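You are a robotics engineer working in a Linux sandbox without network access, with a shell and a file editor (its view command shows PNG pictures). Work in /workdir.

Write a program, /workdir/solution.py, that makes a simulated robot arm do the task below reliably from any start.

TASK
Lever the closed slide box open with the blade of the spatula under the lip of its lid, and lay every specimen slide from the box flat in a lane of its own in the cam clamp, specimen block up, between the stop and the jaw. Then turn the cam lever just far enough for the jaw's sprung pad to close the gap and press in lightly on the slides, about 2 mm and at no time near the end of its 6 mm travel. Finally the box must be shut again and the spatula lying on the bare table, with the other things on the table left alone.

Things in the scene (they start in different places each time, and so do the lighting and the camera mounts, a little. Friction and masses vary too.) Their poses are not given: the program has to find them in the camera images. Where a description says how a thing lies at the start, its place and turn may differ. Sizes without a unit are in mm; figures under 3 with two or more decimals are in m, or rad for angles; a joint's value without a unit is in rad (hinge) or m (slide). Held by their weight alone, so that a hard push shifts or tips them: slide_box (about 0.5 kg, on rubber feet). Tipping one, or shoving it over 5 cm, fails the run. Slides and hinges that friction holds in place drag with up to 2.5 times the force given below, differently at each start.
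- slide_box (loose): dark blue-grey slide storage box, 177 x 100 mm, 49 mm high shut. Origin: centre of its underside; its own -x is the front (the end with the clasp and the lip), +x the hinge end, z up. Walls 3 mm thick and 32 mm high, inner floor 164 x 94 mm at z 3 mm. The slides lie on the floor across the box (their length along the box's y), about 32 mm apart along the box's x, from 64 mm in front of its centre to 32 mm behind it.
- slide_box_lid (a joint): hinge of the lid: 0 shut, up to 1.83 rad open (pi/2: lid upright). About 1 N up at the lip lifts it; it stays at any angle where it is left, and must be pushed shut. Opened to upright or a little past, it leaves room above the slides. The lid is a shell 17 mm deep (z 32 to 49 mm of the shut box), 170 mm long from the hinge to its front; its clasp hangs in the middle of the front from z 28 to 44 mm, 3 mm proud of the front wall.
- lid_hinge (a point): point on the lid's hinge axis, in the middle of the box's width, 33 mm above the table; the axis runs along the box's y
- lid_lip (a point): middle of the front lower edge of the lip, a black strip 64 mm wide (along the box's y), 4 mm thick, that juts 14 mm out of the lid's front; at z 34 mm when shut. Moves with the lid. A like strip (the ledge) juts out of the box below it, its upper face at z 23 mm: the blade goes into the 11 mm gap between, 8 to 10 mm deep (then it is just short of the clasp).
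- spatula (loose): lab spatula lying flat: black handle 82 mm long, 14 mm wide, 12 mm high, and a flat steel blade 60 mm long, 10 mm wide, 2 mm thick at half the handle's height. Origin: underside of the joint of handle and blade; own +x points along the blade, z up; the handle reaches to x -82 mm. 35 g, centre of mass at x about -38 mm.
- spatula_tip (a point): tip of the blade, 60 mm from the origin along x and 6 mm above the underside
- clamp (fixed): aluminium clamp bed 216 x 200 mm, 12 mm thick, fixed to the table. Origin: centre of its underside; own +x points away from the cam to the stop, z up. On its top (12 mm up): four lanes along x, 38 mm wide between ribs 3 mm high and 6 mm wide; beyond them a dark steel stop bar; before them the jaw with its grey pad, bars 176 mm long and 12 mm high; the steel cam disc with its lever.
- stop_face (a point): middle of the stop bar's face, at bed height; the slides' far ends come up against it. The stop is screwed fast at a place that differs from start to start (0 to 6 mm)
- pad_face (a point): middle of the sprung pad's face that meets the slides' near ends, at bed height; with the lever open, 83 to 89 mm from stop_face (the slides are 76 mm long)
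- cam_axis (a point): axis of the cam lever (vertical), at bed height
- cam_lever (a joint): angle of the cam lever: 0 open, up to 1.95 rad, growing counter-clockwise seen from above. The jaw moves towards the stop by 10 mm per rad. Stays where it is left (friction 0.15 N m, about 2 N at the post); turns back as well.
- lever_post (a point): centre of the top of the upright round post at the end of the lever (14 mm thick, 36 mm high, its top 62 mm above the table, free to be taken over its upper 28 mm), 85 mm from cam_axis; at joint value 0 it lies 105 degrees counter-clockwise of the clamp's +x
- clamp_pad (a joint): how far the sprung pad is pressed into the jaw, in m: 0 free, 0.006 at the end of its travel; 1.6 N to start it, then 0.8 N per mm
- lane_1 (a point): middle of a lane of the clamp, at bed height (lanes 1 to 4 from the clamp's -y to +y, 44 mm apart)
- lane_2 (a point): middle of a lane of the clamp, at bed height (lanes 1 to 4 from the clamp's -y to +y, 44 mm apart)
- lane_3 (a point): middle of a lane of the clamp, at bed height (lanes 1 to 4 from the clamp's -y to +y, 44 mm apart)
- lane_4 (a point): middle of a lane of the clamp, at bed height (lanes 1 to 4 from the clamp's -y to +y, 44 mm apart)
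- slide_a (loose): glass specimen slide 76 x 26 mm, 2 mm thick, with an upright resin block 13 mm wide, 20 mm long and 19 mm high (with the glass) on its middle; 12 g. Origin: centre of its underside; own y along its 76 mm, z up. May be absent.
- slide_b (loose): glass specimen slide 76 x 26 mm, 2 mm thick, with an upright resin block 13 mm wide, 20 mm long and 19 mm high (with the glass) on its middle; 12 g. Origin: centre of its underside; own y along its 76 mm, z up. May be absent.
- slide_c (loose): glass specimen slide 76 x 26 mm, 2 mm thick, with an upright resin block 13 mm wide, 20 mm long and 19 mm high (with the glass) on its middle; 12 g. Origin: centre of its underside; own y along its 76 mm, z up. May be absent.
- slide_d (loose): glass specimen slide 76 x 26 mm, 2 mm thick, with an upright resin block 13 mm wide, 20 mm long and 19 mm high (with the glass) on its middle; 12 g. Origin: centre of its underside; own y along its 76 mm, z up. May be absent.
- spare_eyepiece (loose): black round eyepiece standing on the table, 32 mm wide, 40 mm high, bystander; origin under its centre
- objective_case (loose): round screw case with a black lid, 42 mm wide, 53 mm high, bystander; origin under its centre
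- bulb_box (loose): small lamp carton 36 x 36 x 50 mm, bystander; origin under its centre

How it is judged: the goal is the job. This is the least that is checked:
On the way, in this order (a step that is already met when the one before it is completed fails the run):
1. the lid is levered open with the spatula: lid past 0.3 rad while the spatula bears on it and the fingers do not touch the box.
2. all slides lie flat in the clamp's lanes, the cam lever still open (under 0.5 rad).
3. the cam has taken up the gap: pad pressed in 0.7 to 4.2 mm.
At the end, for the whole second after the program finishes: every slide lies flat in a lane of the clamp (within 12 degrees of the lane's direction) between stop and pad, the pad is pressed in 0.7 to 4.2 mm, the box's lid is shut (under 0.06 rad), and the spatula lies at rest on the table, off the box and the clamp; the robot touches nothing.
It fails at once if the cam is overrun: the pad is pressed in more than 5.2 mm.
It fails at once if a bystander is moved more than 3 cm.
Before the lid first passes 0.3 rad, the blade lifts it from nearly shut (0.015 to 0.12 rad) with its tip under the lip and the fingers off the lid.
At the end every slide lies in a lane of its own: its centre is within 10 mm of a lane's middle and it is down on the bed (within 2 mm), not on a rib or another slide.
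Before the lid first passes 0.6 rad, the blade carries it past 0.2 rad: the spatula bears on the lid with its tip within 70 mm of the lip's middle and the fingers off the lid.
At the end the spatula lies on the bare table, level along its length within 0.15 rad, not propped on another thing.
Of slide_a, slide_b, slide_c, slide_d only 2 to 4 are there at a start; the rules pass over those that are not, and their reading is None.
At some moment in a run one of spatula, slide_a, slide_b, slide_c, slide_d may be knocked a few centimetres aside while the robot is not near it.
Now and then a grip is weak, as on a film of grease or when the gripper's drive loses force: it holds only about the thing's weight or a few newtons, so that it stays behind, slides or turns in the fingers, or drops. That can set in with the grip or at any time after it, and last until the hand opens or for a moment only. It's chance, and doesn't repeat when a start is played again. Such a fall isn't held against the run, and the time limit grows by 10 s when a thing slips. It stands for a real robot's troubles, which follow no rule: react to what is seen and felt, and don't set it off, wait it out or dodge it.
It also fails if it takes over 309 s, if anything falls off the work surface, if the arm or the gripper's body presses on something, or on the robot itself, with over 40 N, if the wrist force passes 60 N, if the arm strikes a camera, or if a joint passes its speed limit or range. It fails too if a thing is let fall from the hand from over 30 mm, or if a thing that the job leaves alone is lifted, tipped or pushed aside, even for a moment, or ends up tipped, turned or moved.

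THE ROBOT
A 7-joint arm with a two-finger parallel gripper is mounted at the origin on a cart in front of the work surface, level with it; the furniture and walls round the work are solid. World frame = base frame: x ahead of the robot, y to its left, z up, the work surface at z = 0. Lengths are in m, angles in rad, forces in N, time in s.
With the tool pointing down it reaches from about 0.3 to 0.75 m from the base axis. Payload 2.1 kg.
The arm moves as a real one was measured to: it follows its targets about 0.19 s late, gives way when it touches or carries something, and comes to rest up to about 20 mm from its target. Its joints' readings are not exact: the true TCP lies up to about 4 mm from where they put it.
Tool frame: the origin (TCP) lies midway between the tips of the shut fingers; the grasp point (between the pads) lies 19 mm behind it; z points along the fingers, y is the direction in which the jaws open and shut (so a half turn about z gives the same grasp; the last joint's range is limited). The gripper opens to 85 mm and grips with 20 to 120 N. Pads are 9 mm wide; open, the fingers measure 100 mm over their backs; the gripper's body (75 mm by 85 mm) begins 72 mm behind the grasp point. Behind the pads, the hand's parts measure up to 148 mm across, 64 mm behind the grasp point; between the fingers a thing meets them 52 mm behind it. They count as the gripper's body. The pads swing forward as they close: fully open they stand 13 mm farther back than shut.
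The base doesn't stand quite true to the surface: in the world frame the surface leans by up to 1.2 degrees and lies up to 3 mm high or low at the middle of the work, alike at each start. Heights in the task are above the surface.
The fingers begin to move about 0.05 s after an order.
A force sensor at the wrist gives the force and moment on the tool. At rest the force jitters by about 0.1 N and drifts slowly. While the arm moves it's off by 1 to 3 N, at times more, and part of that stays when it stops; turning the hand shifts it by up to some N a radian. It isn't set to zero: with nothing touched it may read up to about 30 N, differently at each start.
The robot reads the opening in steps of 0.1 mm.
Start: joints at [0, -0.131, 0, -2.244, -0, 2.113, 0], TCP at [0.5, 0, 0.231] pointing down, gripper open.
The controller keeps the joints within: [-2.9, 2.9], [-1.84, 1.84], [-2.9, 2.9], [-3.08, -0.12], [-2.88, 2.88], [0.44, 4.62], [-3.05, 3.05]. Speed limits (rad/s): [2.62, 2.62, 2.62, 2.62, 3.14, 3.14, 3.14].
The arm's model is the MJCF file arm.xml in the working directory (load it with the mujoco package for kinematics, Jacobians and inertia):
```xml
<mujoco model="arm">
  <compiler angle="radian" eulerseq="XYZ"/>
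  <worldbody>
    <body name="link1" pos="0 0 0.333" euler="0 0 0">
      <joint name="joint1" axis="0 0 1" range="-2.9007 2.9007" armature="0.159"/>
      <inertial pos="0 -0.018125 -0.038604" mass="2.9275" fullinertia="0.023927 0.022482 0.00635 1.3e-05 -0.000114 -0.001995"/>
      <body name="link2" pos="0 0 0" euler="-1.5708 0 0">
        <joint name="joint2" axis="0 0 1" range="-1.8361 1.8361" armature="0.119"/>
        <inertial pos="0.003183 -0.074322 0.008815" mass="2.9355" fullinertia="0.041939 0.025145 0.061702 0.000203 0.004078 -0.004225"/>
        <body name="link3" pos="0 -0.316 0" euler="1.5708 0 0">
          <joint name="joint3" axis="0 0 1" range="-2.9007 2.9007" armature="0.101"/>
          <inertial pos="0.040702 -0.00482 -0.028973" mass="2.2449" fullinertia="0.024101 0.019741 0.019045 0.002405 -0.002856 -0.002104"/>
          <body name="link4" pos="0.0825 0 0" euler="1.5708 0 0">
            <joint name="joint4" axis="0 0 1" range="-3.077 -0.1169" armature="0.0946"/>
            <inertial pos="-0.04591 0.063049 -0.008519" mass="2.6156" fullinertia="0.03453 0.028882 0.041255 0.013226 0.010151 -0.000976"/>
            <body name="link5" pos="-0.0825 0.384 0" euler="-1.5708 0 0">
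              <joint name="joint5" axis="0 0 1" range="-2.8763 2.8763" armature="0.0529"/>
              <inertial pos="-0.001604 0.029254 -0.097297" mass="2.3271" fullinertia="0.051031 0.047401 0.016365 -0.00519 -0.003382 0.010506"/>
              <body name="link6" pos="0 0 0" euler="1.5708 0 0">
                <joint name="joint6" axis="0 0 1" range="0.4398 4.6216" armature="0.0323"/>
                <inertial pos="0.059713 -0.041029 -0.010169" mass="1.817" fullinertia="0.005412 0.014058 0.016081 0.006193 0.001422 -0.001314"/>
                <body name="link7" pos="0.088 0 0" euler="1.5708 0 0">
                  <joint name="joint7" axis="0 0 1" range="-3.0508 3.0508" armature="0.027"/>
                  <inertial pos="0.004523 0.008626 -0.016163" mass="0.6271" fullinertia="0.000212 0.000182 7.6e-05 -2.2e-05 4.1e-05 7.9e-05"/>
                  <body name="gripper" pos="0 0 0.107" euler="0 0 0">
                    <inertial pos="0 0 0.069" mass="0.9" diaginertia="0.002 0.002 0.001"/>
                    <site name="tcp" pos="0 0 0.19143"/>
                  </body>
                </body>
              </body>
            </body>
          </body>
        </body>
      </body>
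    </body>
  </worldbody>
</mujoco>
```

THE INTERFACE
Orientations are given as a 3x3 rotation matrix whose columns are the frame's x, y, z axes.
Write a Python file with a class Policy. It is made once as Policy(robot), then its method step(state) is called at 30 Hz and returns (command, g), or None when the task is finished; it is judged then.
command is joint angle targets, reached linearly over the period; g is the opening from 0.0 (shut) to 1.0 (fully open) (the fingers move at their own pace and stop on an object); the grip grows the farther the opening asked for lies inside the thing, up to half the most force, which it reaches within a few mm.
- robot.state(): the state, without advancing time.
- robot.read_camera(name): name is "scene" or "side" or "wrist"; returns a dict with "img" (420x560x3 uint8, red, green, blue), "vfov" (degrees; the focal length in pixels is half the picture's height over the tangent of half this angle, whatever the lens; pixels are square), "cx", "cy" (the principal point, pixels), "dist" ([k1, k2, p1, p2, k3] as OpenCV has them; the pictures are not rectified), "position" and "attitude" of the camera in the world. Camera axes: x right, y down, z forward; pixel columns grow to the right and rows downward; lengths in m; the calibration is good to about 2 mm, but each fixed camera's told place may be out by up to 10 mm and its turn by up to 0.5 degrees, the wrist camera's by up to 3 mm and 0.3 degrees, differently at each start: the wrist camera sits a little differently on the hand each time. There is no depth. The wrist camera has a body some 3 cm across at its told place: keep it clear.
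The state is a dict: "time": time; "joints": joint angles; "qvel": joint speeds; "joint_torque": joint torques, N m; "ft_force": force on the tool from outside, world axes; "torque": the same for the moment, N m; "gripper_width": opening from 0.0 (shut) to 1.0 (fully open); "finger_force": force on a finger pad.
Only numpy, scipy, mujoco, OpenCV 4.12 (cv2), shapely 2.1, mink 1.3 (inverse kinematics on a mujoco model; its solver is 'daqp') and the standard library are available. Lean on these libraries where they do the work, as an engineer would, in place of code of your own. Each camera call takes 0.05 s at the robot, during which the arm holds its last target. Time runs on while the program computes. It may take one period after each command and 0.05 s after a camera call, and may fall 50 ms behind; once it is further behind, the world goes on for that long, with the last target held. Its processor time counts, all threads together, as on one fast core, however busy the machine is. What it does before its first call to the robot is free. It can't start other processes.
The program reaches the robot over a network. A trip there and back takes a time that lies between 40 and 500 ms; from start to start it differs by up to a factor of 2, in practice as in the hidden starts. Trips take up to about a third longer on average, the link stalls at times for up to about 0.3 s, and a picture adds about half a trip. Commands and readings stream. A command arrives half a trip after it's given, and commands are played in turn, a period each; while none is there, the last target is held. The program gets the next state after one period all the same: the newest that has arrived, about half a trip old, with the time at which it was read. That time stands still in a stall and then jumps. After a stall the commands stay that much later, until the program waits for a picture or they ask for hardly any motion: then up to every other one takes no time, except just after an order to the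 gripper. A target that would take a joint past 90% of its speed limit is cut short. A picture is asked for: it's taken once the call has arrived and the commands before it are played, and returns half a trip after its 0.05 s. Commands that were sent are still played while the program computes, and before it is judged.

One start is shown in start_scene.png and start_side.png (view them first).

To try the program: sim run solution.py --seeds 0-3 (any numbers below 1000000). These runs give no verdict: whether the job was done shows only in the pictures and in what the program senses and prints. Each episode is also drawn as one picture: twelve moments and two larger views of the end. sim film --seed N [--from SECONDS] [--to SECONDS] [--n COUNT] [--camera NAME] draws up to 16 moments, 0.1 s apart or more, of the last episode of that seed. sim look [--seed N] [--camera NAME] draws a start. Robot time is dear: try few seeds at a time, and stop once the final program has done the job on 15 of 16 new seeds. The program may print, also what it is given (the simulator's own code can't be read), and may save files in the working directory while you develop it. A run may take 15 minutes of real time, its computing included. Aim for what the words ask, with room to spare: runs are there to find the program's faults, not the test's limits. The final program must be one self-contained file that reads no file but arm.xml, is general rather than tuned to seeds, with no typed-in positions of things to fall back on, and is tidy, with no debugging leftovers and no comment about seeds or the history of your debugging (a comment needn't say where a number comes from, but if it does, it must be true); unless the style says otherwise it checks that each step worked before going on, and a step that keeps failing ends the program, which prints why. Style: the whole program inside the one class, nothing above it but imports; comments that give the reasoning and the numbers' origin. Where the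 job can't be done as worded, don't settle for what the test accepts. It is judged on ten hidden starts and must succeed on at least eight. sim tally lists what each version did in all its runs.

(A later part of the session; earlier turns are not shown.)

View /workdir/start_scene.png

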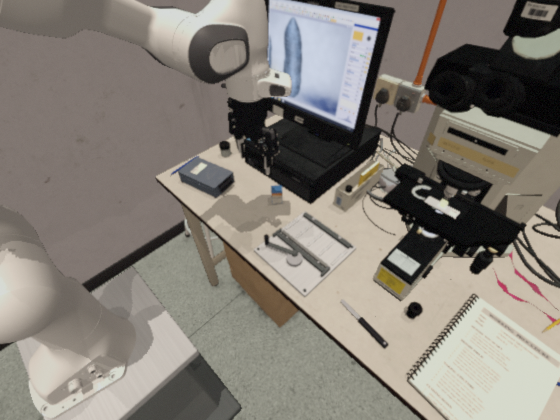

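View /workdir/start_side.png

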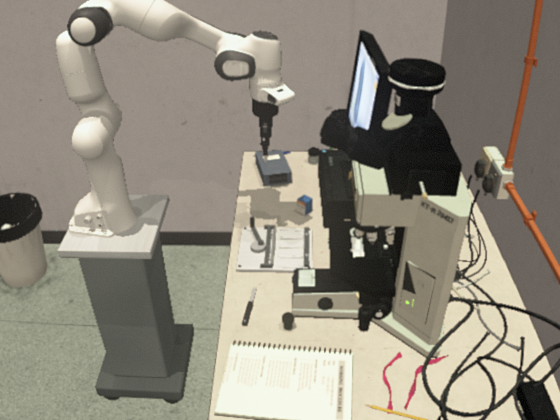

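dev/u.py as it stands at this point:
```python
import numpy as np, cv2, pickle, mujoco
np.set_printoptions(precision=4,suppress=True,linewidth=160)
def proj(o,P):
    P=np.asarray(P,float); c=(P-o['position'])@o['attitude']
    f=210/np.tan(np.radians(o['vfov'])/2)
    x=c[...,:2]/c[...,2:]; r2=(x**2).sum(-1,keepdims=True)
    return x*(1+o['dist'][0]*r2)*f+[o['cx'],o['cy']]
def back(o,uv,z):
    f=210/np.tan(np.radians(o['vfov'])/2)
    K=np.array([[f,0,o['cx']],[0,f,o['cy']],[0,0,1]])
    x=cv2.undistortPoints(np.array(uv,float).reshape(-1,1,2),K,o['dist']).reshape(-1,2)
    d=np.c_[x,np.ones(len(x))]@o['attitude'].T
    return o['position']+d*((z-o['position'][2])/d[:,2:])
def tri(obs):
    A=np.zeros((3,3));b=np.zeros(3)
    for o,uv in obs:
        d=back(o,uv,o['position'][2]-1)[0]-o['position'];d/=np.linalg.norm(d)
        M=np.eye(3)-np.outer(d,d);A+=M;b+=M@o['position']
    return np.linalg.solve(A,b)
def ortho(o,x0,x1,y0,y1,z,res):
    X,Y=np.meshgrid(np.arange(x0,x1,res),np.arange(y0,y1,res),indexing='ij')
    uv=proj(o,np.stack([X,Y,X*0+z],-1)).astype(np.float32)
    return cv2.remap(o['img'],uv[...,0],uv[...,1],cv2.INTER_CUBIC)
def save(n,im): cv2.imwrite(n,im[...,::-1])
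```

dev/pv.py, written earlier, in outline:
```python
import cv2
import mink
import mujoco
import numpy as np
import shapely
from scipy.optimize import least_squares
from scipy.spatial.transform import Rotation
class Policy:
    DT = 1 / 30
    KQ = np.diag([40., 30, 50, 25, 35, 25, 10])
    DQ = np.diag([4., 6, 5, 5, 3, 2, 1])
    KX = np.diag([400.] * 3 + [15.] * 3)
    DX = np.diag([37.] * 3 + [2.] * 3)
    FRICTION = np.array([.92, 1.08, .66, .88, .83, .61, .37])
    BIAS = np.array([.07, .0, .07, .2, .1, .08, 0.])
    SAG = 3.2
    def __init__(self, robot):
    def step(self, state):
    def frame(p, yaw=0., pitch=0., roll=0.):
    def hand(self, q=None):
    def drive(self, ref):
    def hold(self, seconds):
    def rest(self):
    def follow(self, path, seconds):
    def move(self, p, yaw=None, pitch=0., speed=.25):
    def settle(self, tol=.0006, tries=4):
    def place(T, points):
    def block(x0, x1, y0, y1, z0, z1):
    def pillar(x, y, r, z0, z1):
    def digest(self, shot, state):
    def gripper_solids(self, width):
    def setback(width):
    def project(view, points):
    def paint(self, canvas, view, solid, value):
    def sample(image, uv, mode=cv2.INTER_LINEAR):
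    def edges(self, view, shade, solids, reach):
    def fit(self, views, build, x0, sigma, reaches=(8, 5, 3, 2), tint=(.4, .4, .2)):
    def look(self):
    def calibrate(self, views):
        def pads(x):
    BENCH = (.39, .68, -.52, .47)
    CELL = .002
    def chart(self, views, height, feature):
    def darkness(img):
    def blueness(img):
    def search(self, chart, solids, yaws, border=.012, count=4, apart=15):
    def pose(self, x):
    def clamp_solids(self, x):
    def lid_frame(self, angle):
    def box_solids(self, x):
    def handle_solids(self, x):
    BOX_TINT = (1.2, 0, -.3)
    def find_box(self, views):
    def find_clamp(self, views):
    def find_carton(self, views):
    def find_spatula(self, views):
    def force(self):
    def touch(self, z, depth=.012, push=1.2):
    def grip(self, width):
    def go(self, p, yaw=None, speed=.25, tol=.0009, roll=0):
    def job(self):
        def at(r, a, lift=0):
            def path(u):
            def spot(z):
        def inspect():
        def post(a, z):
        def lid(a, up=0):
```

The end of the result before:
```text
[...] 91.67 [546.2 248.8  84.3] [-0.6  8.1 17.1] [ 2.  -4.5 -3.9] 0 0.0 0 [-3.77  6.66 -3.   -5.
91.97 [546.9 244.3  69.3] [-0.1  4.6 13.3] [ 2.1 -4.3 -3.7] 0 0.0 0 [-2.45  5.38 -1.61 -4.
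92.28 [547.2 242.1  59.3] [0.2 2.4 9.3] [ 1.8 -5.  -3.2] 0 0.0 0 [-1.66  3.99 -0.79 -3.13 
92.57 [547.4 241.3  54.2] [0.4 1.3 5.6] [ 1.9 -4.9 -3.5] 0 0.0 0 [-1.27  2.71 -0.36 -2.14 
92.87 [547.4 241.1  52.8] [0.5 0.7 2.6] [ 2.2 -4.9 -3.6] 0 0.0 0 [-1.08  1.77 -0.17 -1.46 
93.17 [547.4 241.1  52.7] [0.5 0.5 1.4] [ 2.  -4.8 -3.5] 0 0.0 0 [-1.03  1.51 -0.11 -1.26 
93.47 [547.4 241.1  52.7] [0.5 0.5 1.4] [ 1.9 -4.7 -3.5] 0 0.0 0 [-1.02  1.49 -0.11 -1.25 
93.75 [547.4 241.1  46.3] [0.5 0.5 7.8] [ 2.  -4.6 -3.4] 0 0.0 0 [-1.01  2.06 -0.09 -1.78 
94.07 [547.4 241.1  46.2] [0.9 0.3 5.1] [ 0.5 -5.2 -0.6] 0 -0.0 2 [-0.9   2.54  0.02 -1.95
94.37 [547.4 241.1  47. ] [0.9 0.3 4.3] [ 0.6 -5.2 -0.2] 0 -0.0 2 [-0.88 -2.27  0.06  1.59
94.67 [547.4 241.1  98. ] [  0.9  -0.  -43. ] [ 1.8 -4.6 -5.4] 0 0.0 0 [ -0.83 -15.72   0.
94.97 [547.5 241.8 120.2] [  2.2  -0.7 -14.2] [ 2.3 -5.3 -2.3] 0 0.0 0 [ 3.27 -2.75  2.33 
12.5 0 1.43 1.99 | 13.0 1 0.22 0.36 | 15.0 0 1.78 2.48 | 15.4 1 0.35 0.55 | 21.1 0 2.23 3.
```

```bash
cd /workdir; python - <<'E'
import sys,glob;sys.path.insert(0,'dev')
from u import *; import pv
P=pv.Policy(None)
for n,t0,t1 in ((0,34.0,35.6),(2,28.3,29.9)):
    log,pics,notes=pickle.load(open(glob.glob('data/r_%03d*'%n)[0],'rb'))
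    L=[l for l in log if t0<l[0]['time']<t1];z0=L[0][3][2]
    for st,c,g,ref in L[::2]: print('%.2f z%.1f'%(st['time'],(P.hand(st['joints'])[2,3]-z0)*1e3),(st['ft_force']-L[0][0]['ft_force']).round(1),(st['torque']-L[0][0]['torque']).round(2))
for i in (15,18,23,28,29):
    o=pics[i];P.eye=o['eye'];v=P.digest(o,o['st']);x=o['box'].copy();x[6]=0 if i==29 else 1.72
    print(i,P.fit([v],P.box_solids,x,[.01,.01,.004,.1,0,0,.1],tint=P.BOX_TINT))
E
```

```text
34.27 z-0.5 [0. 0. 0.] [0. 0. 0.]
34.34 z-0.5 [ 0.  0. -0.] [-0.01 -0.02 -0.  ]
34.39 z-0.4 [-0.1 -0.   0. ] [-0.01  0.01  0.01]
34.39 z-0.4 [-0.1 -0.   0. ] [-0.01  0.01  0.01]
34.39 z-0.4 [-0.1 -0.   0. ] [-0.01  0.01  0.01]
34.61 z-0.3 [-0.2 -0.1 -0.1] [ 0.   -0.    0.01]
34.67 z0.2 [-0.1  0.2  0.3] [ 0.   -0.    0.01]
34.73 z0.7 [-0.   0.   0.3] [-0.01 -0.02 -0.02]
34.80 z1.4 [-0.1  0.1 -0. ] [-0.   -0.02 -0.01]
34.87 z2.3 [-0.1  0.3 -0.1] [ 0.   -0.01 -0.01]
34.92 z3.3 [-0.  -0.  -0.3] [-0.02 -0.01 -0.  ]
35.00 z5.2 [-0.2 -0.1 -0.7] [-0.02 -0.01 -0.01]
35.07 z7.4 [-0.1 -0.1 -0.7] [0.   0.   0.01]
35.13 z9.9 [ 0.5 -0.4 -1.1] [-0.03 -0.04 -0.01]
35.19 z12.1 [ 0.  -0.1 -1.3] [-0.1  -0.05 -0.03]
35.27 z15.0 [-0.1 -0.5 -1.3] [-0.13 -0.07 -0.03]
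35.33 z17.7 [ 0.1 -0.3 -1.2] [-0.16 -0.08 -0.01]
35.38 z19.8 [ 0.4 -0.2 -1.4] [-0.19 -0.06 -0.02]
35.46 z23.0 [-0.3 -0.8 -1.3] [-0.21 -0.04 -0.02]
35.53 z26.2 [-0.  -0.9 -1.1] [-0.24 -0.06 -0.03]
35.58 z27.8 [ 0.3 -0.9 -1.3] [-0.24 -0.05 -0.01]
28.50 z-0.1 [0. 0. 0.] [0. 0. 0.]
28.57 z-0.1 [-0.  -0.1 -0.1] [0.   0.01 0.  ]
28.63 z-0.1 [-0.  0. -0.] [-0.  0. -0.]
28.70 z-0.2 [ 0.  -0.1 -0.3] [-0.01  0.01  0.  ]
28.77 z-0.1 [ 0.1 -0.  -0. ] [-0.01  0.   -0.01]
28.82 z0.1 [ 0.   0.  -0.3] [-0.01  0.01 -0.02]
28.90 z0.7 [ 0.1  0.1 -0.5] [-0.02 -0.02 -0.02]
28.96 z1.5 [ 0.3  0.  -0.7] [-0.02 -0.01 -0.  ]
29.03 z2.9 [ 0.4  0.1 -0.5] [-0.03  0.   -0.01]
29.10 z4.8 [ 0.3  0.3 -1.1] [-0.03  0.01 -0.  ]
29.17 z7.3 [ 0.   0.5 -0.8] [-0.02  0.01 -0.02]
29.23 z10.4 [-0.3  0.3 -1.7] [-0.04 -0.01 -0.01]
29.30 z13.7 [-0.4 -0.  -1.9] [-0.13  0.01 -0.03]
29.36 z16.7 [ 0.3 -0.2 -1.7] [-0.18 -0.01 -0.01]
29.43 z21.1 [ 0.1 -0.1 -1.9] [-0.21  0.   -0.02]
29.50 z25.3 [-0.  -0.  -2.1] [-0.26  0.02 -0.02]
29.55 z28.7 [ 0.3 -0.3 -1.9] [-0.25  0.02 -0.01]
29.62 z33.5 [ 0.3 -0.6 -1.9] [-0.27  0.04 -0.01]
29.70 z39.8 [ 0.4 -0.4 -2. ] [-0.29  0.02 -0.01]
29.76 z44.2 [-0.4 -0.5 -1.7] [-0.28  0.04 -0.01]
29.83 z49.8 [ 0.1 -0.6 -1.5] [-0.3   0.03 -0.02]
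15 (array([0.5645, 0.3043, 0.0022, 1.7236, 0.    , 0.    , 1.7539]), array([42.,  0., 98., 25.]), array([ 66,   0, 120,  25]))
18 (array([ 0.5643,  0.3051, -0.0047,  1.7201,  0.    ,  0.    ,  1.72  ]), array([  0.,   0., 143.,  37.]), array([  0,   0, 148,  46]))
23 (array([ 0.5643,  0.3051, -0.0047,  1.7195,  0.    ,  0.    ,  1.72  ]), array([  0.,   0., 137.,  37.]), array([  0,   0, 146,  44]))
28 (array([0.5664, 0.3047, 0.0015, 1.731 , 0.    , 0.    , 1.7469]), array([92.,  0., 43.,  0.]), array([107,   0,  79,   0]))
29 (array([ 0.5653,  0.3054, -0.0001,  1.7176,  0.    ,  0.    ,  0.0078]), array([168.,  38.,   0.,   3.]), array([172,  40,   0,   4]))
```

```bash
cd /workdir; cat > solution.py <<'E'
import cv2
import mink
import mujoco
import numpy as np
import shapely
from scipy.spatial.transform import Rotation


class Policy:
    """Opens the slide box with the spatula, clamps its slides and tidies up.

    The job is one generator: every `yield` is one control period. All things are found with the
    wrist camera, by laying the outlines of simple solids on the edges in its pictures; heights that
    matter are found by touch. A step that goes wrong raises Setback and is tried again.

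    Lengths are in m, except in block() and pillar() and for the gripper's opening, the stop and the
    pad, which are in mm as in the task. A pose is (x, y, z, yaw, pitch, roll). The box's pose is
    followed by its lid's angle, the clamp's by its lever's angle, the stop's place and the pad's travel.
    """

    class Setback(Exception):
        """A step did not work; another try may."""

    class Defeat(Exception):
        """A step keeps failing."""

    DT = 1 / 30

    # The arm's servo, identified from logged targets, angles and torques: a spring and damper at each
    # joint (KQ, DQ) and at the flange (KX, DX), dry friction and a constant torque at each joint (N m),
    # and a weight at the hand (N) that the arm does not make up for.
    KQ, DQ = np.diag([40., 30, 50, 25, 35, 25, 10]), np.diag([4., 6, 5, 5, 3, 2, 1])
    KX, DX = np.diag([400.] * 3 + [15.] * 3), np.diag([37.] * 3 + [2.] * 3)
    FRICTION = np.array([.92, 1.08, .66, .88, .83, .61, .37])
    BIAS = np.array([.07, 0., .07, .2, .1, .08, 0.])
    WEIGHT = 3.2

    # The furniture, read off the start pictures: the free strip of the bench (x from its front edge to
    # the computer, y from the notebook to its end) and the front of the microscope's foot.
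    BENCH = (.39, .68, -.52, .47)
    MICROSCOPE_X = .57
    CELL = .002  # of the top-down charts: 6 cells across the narrowest thing looked for

    # Weights of red, green and blue that make a thing darker than what is around it.
    DARK = (.4, .4, .2)
    BLUE = (1.2, 0., -.3)  # the box is no darker than a shadow on the bench, but less red
    WHITE = (-.2, -.3, -.5)  # a specimen block stands out most from its greenish glass in blue

    # The clamp's x of the cam's axis (m) and of the free pad's face at lever angle 0 (mm), measured
    # in wrist pictures from several sides.
    CAM_X, PAD_X = -.0432, -4.4
    LANES = (-.066, -.022, .022, .066)
    PRESS = 2.  # mm, as asked

    # The spatula is held this far behind its blade: near its centre of mass (38 mm), a little in front
    # of it to shorten the lever that the lid has on the pads.
    HOLD = .03
    LID_OPEN = 1.74  # past upright to clear the hand; short of the end (1.83), where a push tips the box
    BLOCK_GRIP = .008  # fingertips above a slide's underside: 6 mm off the glass, 11 mm on the block
    SAFE = .09  # height of travel: the lever's post, at 62 mm, is the tallest thing on the way

    def __init__(self, robot):
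        cv2.setNumThreads(1)  # the time of all threads counts
        self.robot = robot
        self.model = mujoco.MjModel.from_xml_path("arm.xml")
        self.data = mujoco.MjData(self.model)
        self.config = mink.Configuration(self.model)
        self.limits = [mink.ConfigurationLimit(self.model, min_distance_from_limits=.04)]
        self.reach = mink.FrameTask("tcp", "site", position_cost=1., orientation_cost=.3)
        self.elbow = mink.PostureTask(self.model, cost=[0, 0, .05, 0, 0, 0, 0])  # keeps the elbow up
        self.elbow.set_target(np.zeros(7))
        self.friction = np.outer([-1, 0, 1], self.FRICTION)  # going back, at rest, going forward
        self.opening = 85.
        self.lags = [.3]
        self.eye = np.zeros(3)
        self.held = None
        self.home = None
        self.slide_count = 0
        self.script = None

    def step(self, state):
        self.state = state
        if self.script is None:
            self.felt = np.array(state["ft_force"])
            self.halt(0.)
            self.script = self.job()
        try:
            next(self.script)
        except StopIteration:
            return None
        return self.command, self.opening / 85

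    # ---------------------------------------------------------------------------------------- the job

    def job(self):
        try:
            yield from self.attempt("finding the things", self.survey, 2)
            yield from self.attempt("opening the box", self.open_box, 5)
            yield from self.attempt("laying the spatula down", self.tidy_spatula, 3)
            yield from self.attempt("clamping the slides", self.clamp_slides, 7)
            yield from self.attempt("shutting the box", self.shut_box, 3)
            # Things may have been knocked while the hand was elsewhere.
            yield from self.attempt("checking the spatula", self.tidy_spatula, 3)
            yield from self.attempt("checking the clamp", self.check_clamp, 3)
            self.say("done")
        except self.Defeat as why:
            self.say(f"giving up: {why}")

    def attempt(self, name, action, tries):
        """Runs an action until it works; after a setback the hand is emptied and raised."""
        for left in range(tries, -1, -1):
            try:
                if left < tries:
                    yield from self.free_hand()
                if left:
                    return (yield from action())
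            except self.Setback as why:
                reason = why
                self.say(f"{name}: {why}")
        raise self.Defeat(f"{name} failed {tries} times, last because {reason}")

    def free_hand(self):
        if self.held == "spatula" and self.width() > 6:
            yield from self.lay_spatula(.16)  # high, as it may hang askew
        elif self.held == "slide" and self.width() > 6:
            yield from self.lay_slide(self.slide_origin)
        elif self.held:
            yield from self.release(34)
        yield from self.rise(self.SAFE)

    def say(self, text):
        print(f"{self.state['time']:6.1f} s  {text}")

    def survey(self):
        """Four pictures along the bench, each covering some 280 mm of it, the spatula's end last."""
        views = []
        yield from self.grip(85)
        for p in ([.52, .26, .22], [.52, .03, .22], [.52, -.17, .22], [.46, -.40, .2]):
            yield from self.move([*p, -np.pi / 2, 0, 0])
            views.append((yield from self.look()))
        self.calibrate(views)
        self.box = self.find_box(views)
        self.clamp = self.find_clamp(views)
        self.carton = self.find_carton(views)
        self.spatula = self.spatula_start = self.find_spatula(views)
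        if self.spatula is None:
            raise self.Setback("the spatula is not to be seen")

    # ------------------------------------------------------------------------------------ the spatula

    def locate_spatula(self):
        """Looks straight down on the handle where it last lay; if it is gone, along the whole bench."""
        for lost in (False, True):
            if lost:
                views = []
                for y in (self.box[1] - .14, -.03, -.2, -.4):
                    yield from self.travel([.48, y, .2, -np.pi / 2, 0, 0])
                    views.append((yield from self.look()))
                found = self.find_spatula(views)
                if found is None:
                    break
                self.spatula = found
            p = self.place(self.frame(self.spatula), [-.1, 0, .1])  # the camera is 76 mm nearer the blade
            yield from self.travel([*p, self.spatula_yaw(self.spatula), 0, 0])
            view = yield from self.look()
            found = self.find_spatula([view])
            if found is not None:
                self.spatula = found
                return view
        raise self.Setback("the spatula is not to be seen")

    @staticmethod
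    def spatula_yaw(spatula):
        """The hand's yaw that has the blade under the camera, within the last joint's range."""
        bearing = np.arctan2(spatula[1], spatula[0])
        return bearing + np.clip((spatula[3] - bearing) % (2 * np.pi) - np.pi, -2.95, 2.95)

    def spatula_grasp(self, spatula, height):
        """The hand's pose on the handle. Its knuckles stand out some 70 mm, 85 mm above the fingertips,
        so near the microscope it leans away from it."""
        p, yaw = self.place(self.frame(spatula), [-self.HOLD, 0, height]), self.spatula_yaw(spatula)
        lean = np.clip((p[0] + .075 - self.MICROSCOPE_X) * 6, 0, .35) * (p[1] < -.25)
        return np.r_[p + [0, 0, .014 * lean], yaw, 0, -lean * np.sin(yaw)]

    def on_bare_table(self, spatula):
        ends = self.place(self.frame(spatula), [[-.082, 0, 0], [.06, 0, 0]])[:, :2]
        others = (self.footprint(self.clamp, self.block(-108, 108, -100, 100, 0, 0))
                  | self.footprint(self.box, self.block(-99, 89, -50, 50, 0, 0)))
        # Half the handle's width and 3 mm from the others; the handle not on the notebook.
        return shapely.LineString(ends).distance(others) > .01 and ends[:, 1].min() > self.BENCH[2]

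    def take_spatula(self):
        self.opening = 27
        view = yield from self.locate_spatula()
        spatula, bare = self.spatula, self.on_bare_table(self.spatula)
        yield from self.travel(self.spatula_grasp(spatula, .02 if bare else .04))
        yield from self.settle()
        # The handle is too small to tell its distance, so the fingertips feel for the table beside it.
        touch = yield from self.creep(self.spatula_grasp(spatula, -.012)[:3], .015, 1.5)
        if touch is None:
            raise self.Setback("no table was felt beside the spatula")
        spatula[2] = touch[2] - .021 * abs(self.ref[5])  # leaning, one finger is lower than the TCP
        if bare:
            spatula = self.fit([view], self.handle_solids, spatula, [.005, .005, 0, .05, 0, 0])[0]
        if self.home is None:
            self.home = spatula.copy() if bare else self.spatula_start.copy()
        yield from self.move(self.spatula_grasp(spatula, .002))
        yield from self.settle()
        self.held = "spatula"
        yield from self.grip(0)
        # The pads centre and square the handle, so it is enough to know how far along and how deep it sits.
        middle = self.place(np.linalg.inv(self.hand()), self.place(self.frame(spatula), [-self.HOLD, 0, .006]))
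        self.tip = np.array([middle[0] - self.HOLD - .06, 0, middle[2]])
        yield from self.rise(self.SAFE)
        return bare

    def check_spatula(self, view):
        """Finds the front of the handle in the hand, and from it the tip."""
        if self.width() < 6:
            raise self.Setback("the spatula is not in the hand")
        if self.state["finger_force"] < 25:  # a sound grip reads 60 N
            raise self.Setback("the grip on the spatula is too weak to lever with")

        def handle(x):
            return [self.place(view["hand"], self.block(60.5, 141.5, -6.6, 6.6, -5.5, 5.5) + x)]
        tip, good, seen = self.fit([view], handle, self.tip, [.003, .001, 0])
        if good.sum() < .4 * seen.sum() or abs(tip[0] - self.tip[0]) > .003:
            raise self.Setback("the spatula has moved in the fingers")
        self.tip[0] = tip[0]

    def lay_spatula(self, height):
        """Puts the spatula back where it first lay, which is known to be bare."""
        down = self.spatula_grasp(self.home, .002)
        yield from self.travel([*down[:2], height, *down[3:]], height)
        self.spatula = self.home.copy()
        if self.width() > 6:
            # A spatula that has turned in the fingers meets the table early, with one end.
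            yield from self.move(self.spatula_grasp(self.home, height - .08))
            yield from self.settle()
            touch = yield from self.creep(down[:3] - [0, 0, .01], .02, 1.5)
            if touch is not None and touch[2] > down[2] + .004:
                yield from self.grip(13)  # 1 mm inside the handle: loose enough to swing level
                yield from self.creep(down[:3], .02, 6)
        yield from self.release(27)
        yield from self.rise(self.SAFE)

    def tidy_spatula(self):
        if self.held:
            yield from self.lay_spatula(.1)
        yield from self.locate_spatula()
        if not self.on_bare_table(self.spatula):
            yield from self.take_spatula()
            raise self.Setback("the spatula was not on the bare table")

    # ---------------------------------------------------------------------------------------- the lid

    def plan_lever(self):
        """Where along the lip, and how much askew, the blade goes in: as squarely as it can while handle
        and fingers keep 15 mm from the carton and the lever's post, and the knuckles from the computer."""
        things = shapely.Point(self.carton).buffer(.026) | shapely.Point(self.post(self.clamp[6], 0)[:2]).buffer(.007)
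        plans = []
        for offset in np.linspace(-.02, .02, 9):
            for skew in np.linspace(-.6, .6, 25):
                T = self.frame(self.box) @ self.frame([-.09, offset, 0, skew, 0, 0])
                tip, tail, front, back = self.place(T, [[x, 0, 0] for x in (0, -.17, -.09, -.118)])[:, :2]
                swept = shapely.LineString([tip, tail]).buffer(.007) | shapely.LineString([front, back]).buffer(.022)
                room = min(swept.distance(things), self.BENCH[1] - .07 - max(front[0], back[0]))
                plans.append((100 * max(.015 - room, 0) + abs(skew) + 5 * abs(offset), offset, skew))
        return min(plans)[1:]

    def open_box(self):
        self.opening = 27
        if self.box[6] > self.LID_OPEN - .07:
            return
        if not (yield from self.take_spatula()):
            raise self.Setback("the spatula did not lie flat, so it is laid down and taken afresh")
        self.check_spatula((yield from self.look()))
        offset, skew = self.plan_lever()
        error = np.zeros(3)

        def blade(radius, angle, above=0.):
            """The hand's pose that puts the tip of the level blade at a place given about the hinge."""
            turn = [self.box[3] + skew - np.pi, 0, 0]
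            tip = self.place(self.frame(self.box) @ self.lid_frame(angle), [-radius, offset, above])
            return np.r_[tip + error - self.tool([0, 0, 0, *turn])[:3, :3] @ self.tip, turn]

        # The lip's edge is 184 mm from the hinge, its faces 1 and 5 mm above it; the ledge is 10 mm below.
        # 9 mm deep; a skewed blade leads with a corner, so its middle stays a little farther out.
        inside, outside = .175 + .0025 * abs(np.sin(skew)), .196
        angle = self.box[6]
        yield from self.travel(blade(outside, angle, .025), self.SAFE + .01)
        view = yield from self.look()
        self.check_spatula(view)
        angle = self.measure_box(view)
        if angle < .1:
            # Touching the top of the lip tells the blade's height, however the spatula sits in the hand.
            yield from self.move(blade(inside + .003, angle, .014))
            yield from self.settle()
            touch = yield from self.creep(blade(inside + .003, 0, -.002)[:3], .008, 1.2)
            if touch is None:
                raise self.Setback("the blade did not feel the lip")
            error[2] = touch[2] - blade(inside + .003, 0, .005)[2]  # the blade gives about 1 mm
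            if abs(error[2]) > .007:
                raise self.Setback("the blade does not sit level")
            angle, below = 0., -.0045
            yield from self.move(blade(inside + .003, 0, .012))
            yield from self.move(blade(outside, 0, .012))
        else:
            below = -.012
        yield from self.move(blade(outside, angle, below))
        yield from self.settle()
        try:
            if (yield from self.creep(blade(inside, angle, below)[:3], .02, 3)) is not None:
                raise self.Setback("the blade struck the box")
            yield from self.settle()
            angle += below / inside
            # The lid is looked at on the way, so that a spatula that gives way is not turned far.
            for goal in (.17, .45, 1., self.LID_OPEN + .02):
                if goal > angle + .1:
                    def arc(u):
                        a = angle + (goal - angle) * u
                        return blade(inside + .002 * max(a, 0), a)  # 3 mm farther from the clasp by the end
                    yield from self.follow(arc, 1.2 + 1.5 * (goal - angle))
                    angle = goal
                    if self.measure_box((yield from self.look())) < goal - .09:
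                        raise self.Setback(f"the lid stayed at {self.box[6]:.2f} rad, the blade went to {goal:.2f}")
        except self.Setback:
            yield from self.back_out()
            raise
        yield from self.back_out()
        self.say(f"lid open at {self.box[6]:.2f} rad")

    def back_out(self):
        """Draws the blade 28 mm back along itself, clear of the lip."""
        yield from self.move(self.ref + np.r_[self.tool(self.ref)[:3, 0] * .028, 0, 0, 0])

    def shut_box(self):
        """The shut fingers get behind the lid, near its end, and follow it down."""
        self.opening = 0

        def finger(angle, off=0., height=None):
            T = self.frame(self.box)
            p = self.place(T @ self.lid_frame(angle), [-.152, .025, .016 + off]) + T[:3, 0] * .0045
            # Behind the lid the arm is nearly stretched: there the fingers point outward for more reach.
            lean, bearing = np.clip((np.hypot(*p[:2]) - .69) * 4, 0, .4), np.arctan2(p[1], p[0]) - self.box[3]
            return np.r_[p[:2], height or p[2], self.box[3], -lean * np.cos(bearing), lean * np.sin(bearing)]

        over = .25  # the lip of the upright lid is 217 mm high
        yield from self.travel([*self.place(self.frame(self.box), [-.06, .025, over]), self.box[3], 0, 0])
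        yield from self.move(finger(self.box[6], .02, over))
        start = self.measure_box((yield from self.look()))
        yield from self.move(finger(start, .02, over))
        yield from self.move(finger(start, .02))
        yield from self.follow(lambda u: finger(start + (.05 - start) * u, .02 * max(1 - 8 * u, 0)), 1.5 + 1.8 * start)
        yield from self.creep(finger(0, -.012)[:3], .015, 5)  # twice the 2.5 N that the hinge may drag with
        yield from self.rise(self.SAFE)
        yield from self.move([*self.place(self.frame(self.box), [.04, 0, .15]), self.box[3], 0, 0])
        if self.measure_box((yield from self.look())) > .035:
            raise self.Setback(f"the lid is still at {self.box[6]:.2f} rad")
        self.say(f"lid shut at {self.box[6]:.3f} rad")

    # ------------------------------------------------------------------------------------- the slides

    def clamp_slides(self):
        """Moves slides until the box is empty and all lie in lanes, then turns the cam."""
        for _ in range(10):
            lanes, astray = yield from self.inspect_clamp() if self.slide_count else self.nothing_yet()
            if astray and self.clamp[6] > .4:
                yield from self.turn_cam(.15)
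                continue
            if not astray and self.box[6] > 1:
                astray = yield from self.inspect_box()
                self.slide_count = max(self.slide_count, len(lanes) + len(astray), 2)
            if not astray and len(lanes) < self.slide_count:
                astray = yield from self.hunt_slide()
            if not astray:
                return (yield from self.tighten())
            yield from self.take_slide(astray[0])
            yield from self.fill_lane()
        raise self.Setback("the slides do not stay in their lanes")

    @staticmethod
    def nothing_yet():
        return {}, []
        yield

    def check_clamp(self):
        lanes, astray = yield from self.inspect_clamp()
        if astray or len(lanes) < self.slide_count or abs(self.press() - self.PRESS) > .8:
            yield from self.clamp_slides()

    def inspect_box(self):
        """The slides in the box, the frontmost first. The camera is on the side away from the lid."""
        self.opening = 85  # the fingers out of the picture
        yield from self.travel([*self.place(self.frame(self.box), [.025, 0, .11]), self.box[3], 0, 0])
        slides = self.find_slides((yield from self.look()))
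        return sorted(slides, key=lambda s: self.local(self.box, s)[0])

    def inspect_clamp(self):
        """Measures the clamp from straight above the pad; returns the slides by lane, and those astray."""
        yield from self.travel([*self.place(self.frame(self.clamp), [.02, .062, self.SAFE]), self.clamp[3] + np.pi / 2, 0, 0])
        view = yield from self.look()
        if self.held:
            self.paint(view["clear"], view, self.place(view["hand"], self.block(-16, 16, -42, 42, -12, 12)), 0)
        self.measure_clamp(view)
        lanes, astray = {}, []
        for slide in self.find_slides(view):
            x, y, _ = self.local(self.clamp, slide)
            lane = int(np.argmin(np.abs(y - np.array(self.LANES))))
            skew = abs(np.cos(slide[3] - self.clamp[3]))
            pad, stop = self.PAD_X + 10 * self.clamp[6] - max(self.press(), 0), self.clamp[7]
            # A slide has 6 mm to either rib, which run 32 mm each way; 1.5 mm is allowed for the camera.
            if (abs(y - self.LANES[lane]) + .032 * skew < .0065 and lane not in lanes
                    and pad - 1.5 < 1000 * x - 38 and 1000 * x + 38 < stop + 1.5):
                lanes[lane] = slide
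            else:
                astray.append(slide)
        return lanes, astray

    def hunt_slide(self):
        """Looks for a dropped or knocked slide, from the box's front to beyond the clamp."""
        self.opening = 85
        for y in np.linspace(self.box[1] - .03, self.clamp[1] - .06, 4):
            yield from self.travel([.53, y, .14, np.pi / 2, 0, 0])
            slides = [s for s in self.find_slides((yield from self.look()))
                      if (np.abs(self.local(self.clamp, s)[:2] - [.04, 0]) > [.012, .075]).any()]
            if slides:
                return slides
        raise self.Setback("a slide is missing")

    def slide_grasp(self, slide, height, pitch=0.):
        """The jaws shut along the slide, on the block's ends: that centres it in the direction in which the
        lane is tight. Of the two ways round, the one that keeps the last joint well within its range."""
        middle = np.arctan2(slide[1], slide[0]) + 1.1
        yaw = middle + (slide[3] - middle + np.pi / 2) % np.pi - np.pi / 2
        return np.r_[slide[:2], slide[2] + height, yaw, pitch, 0]

    def take_slide(self, slide):
        self.opening, pitch = 34, 0.
        x, y, _ = self.local(self.box, slide)
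        if abs(x) < .085 and abs(y) < .05:
            # Near the hinge the hand leans forward, to keep its body (90 mm up) in front of the lid.
            skew = slide[3] - self.box[3]
            bulk = max(.0375, .07 * abs(np.sin(skew)) + .018 * abs(np.cos(skew)))
            pitch = -np.clip((x + bulk - .086) / .09, 0, .4)
        else:
            # It may lie on top of something: seen from straight above, its height does not matter.
            above = self.slide_grasp(slide, .1)
            if np.linalg.norm(slide[:2] - self.box[:2]) > .1:
                above[:2] += self.tool(above)[:2, 0] * .06
            yield from self.travel(above)
            near = [s for s in self.find_slides((yield from self.look())) if np.linalg.norm(s[:2] - slide[:2]) < .02]
            if not near:
                raise self.Setback("the slide is not where it was seen")
            slide = near[0]
        yield from self.travel(self.slide_grasp(slide, .036, pitch))
        yield from self.settle()
        touch = yield from self.creep(self.slide_grasp(slide, self.BLOCK_GRIP)[:3], .03, 2.5)
        if touch is not None:
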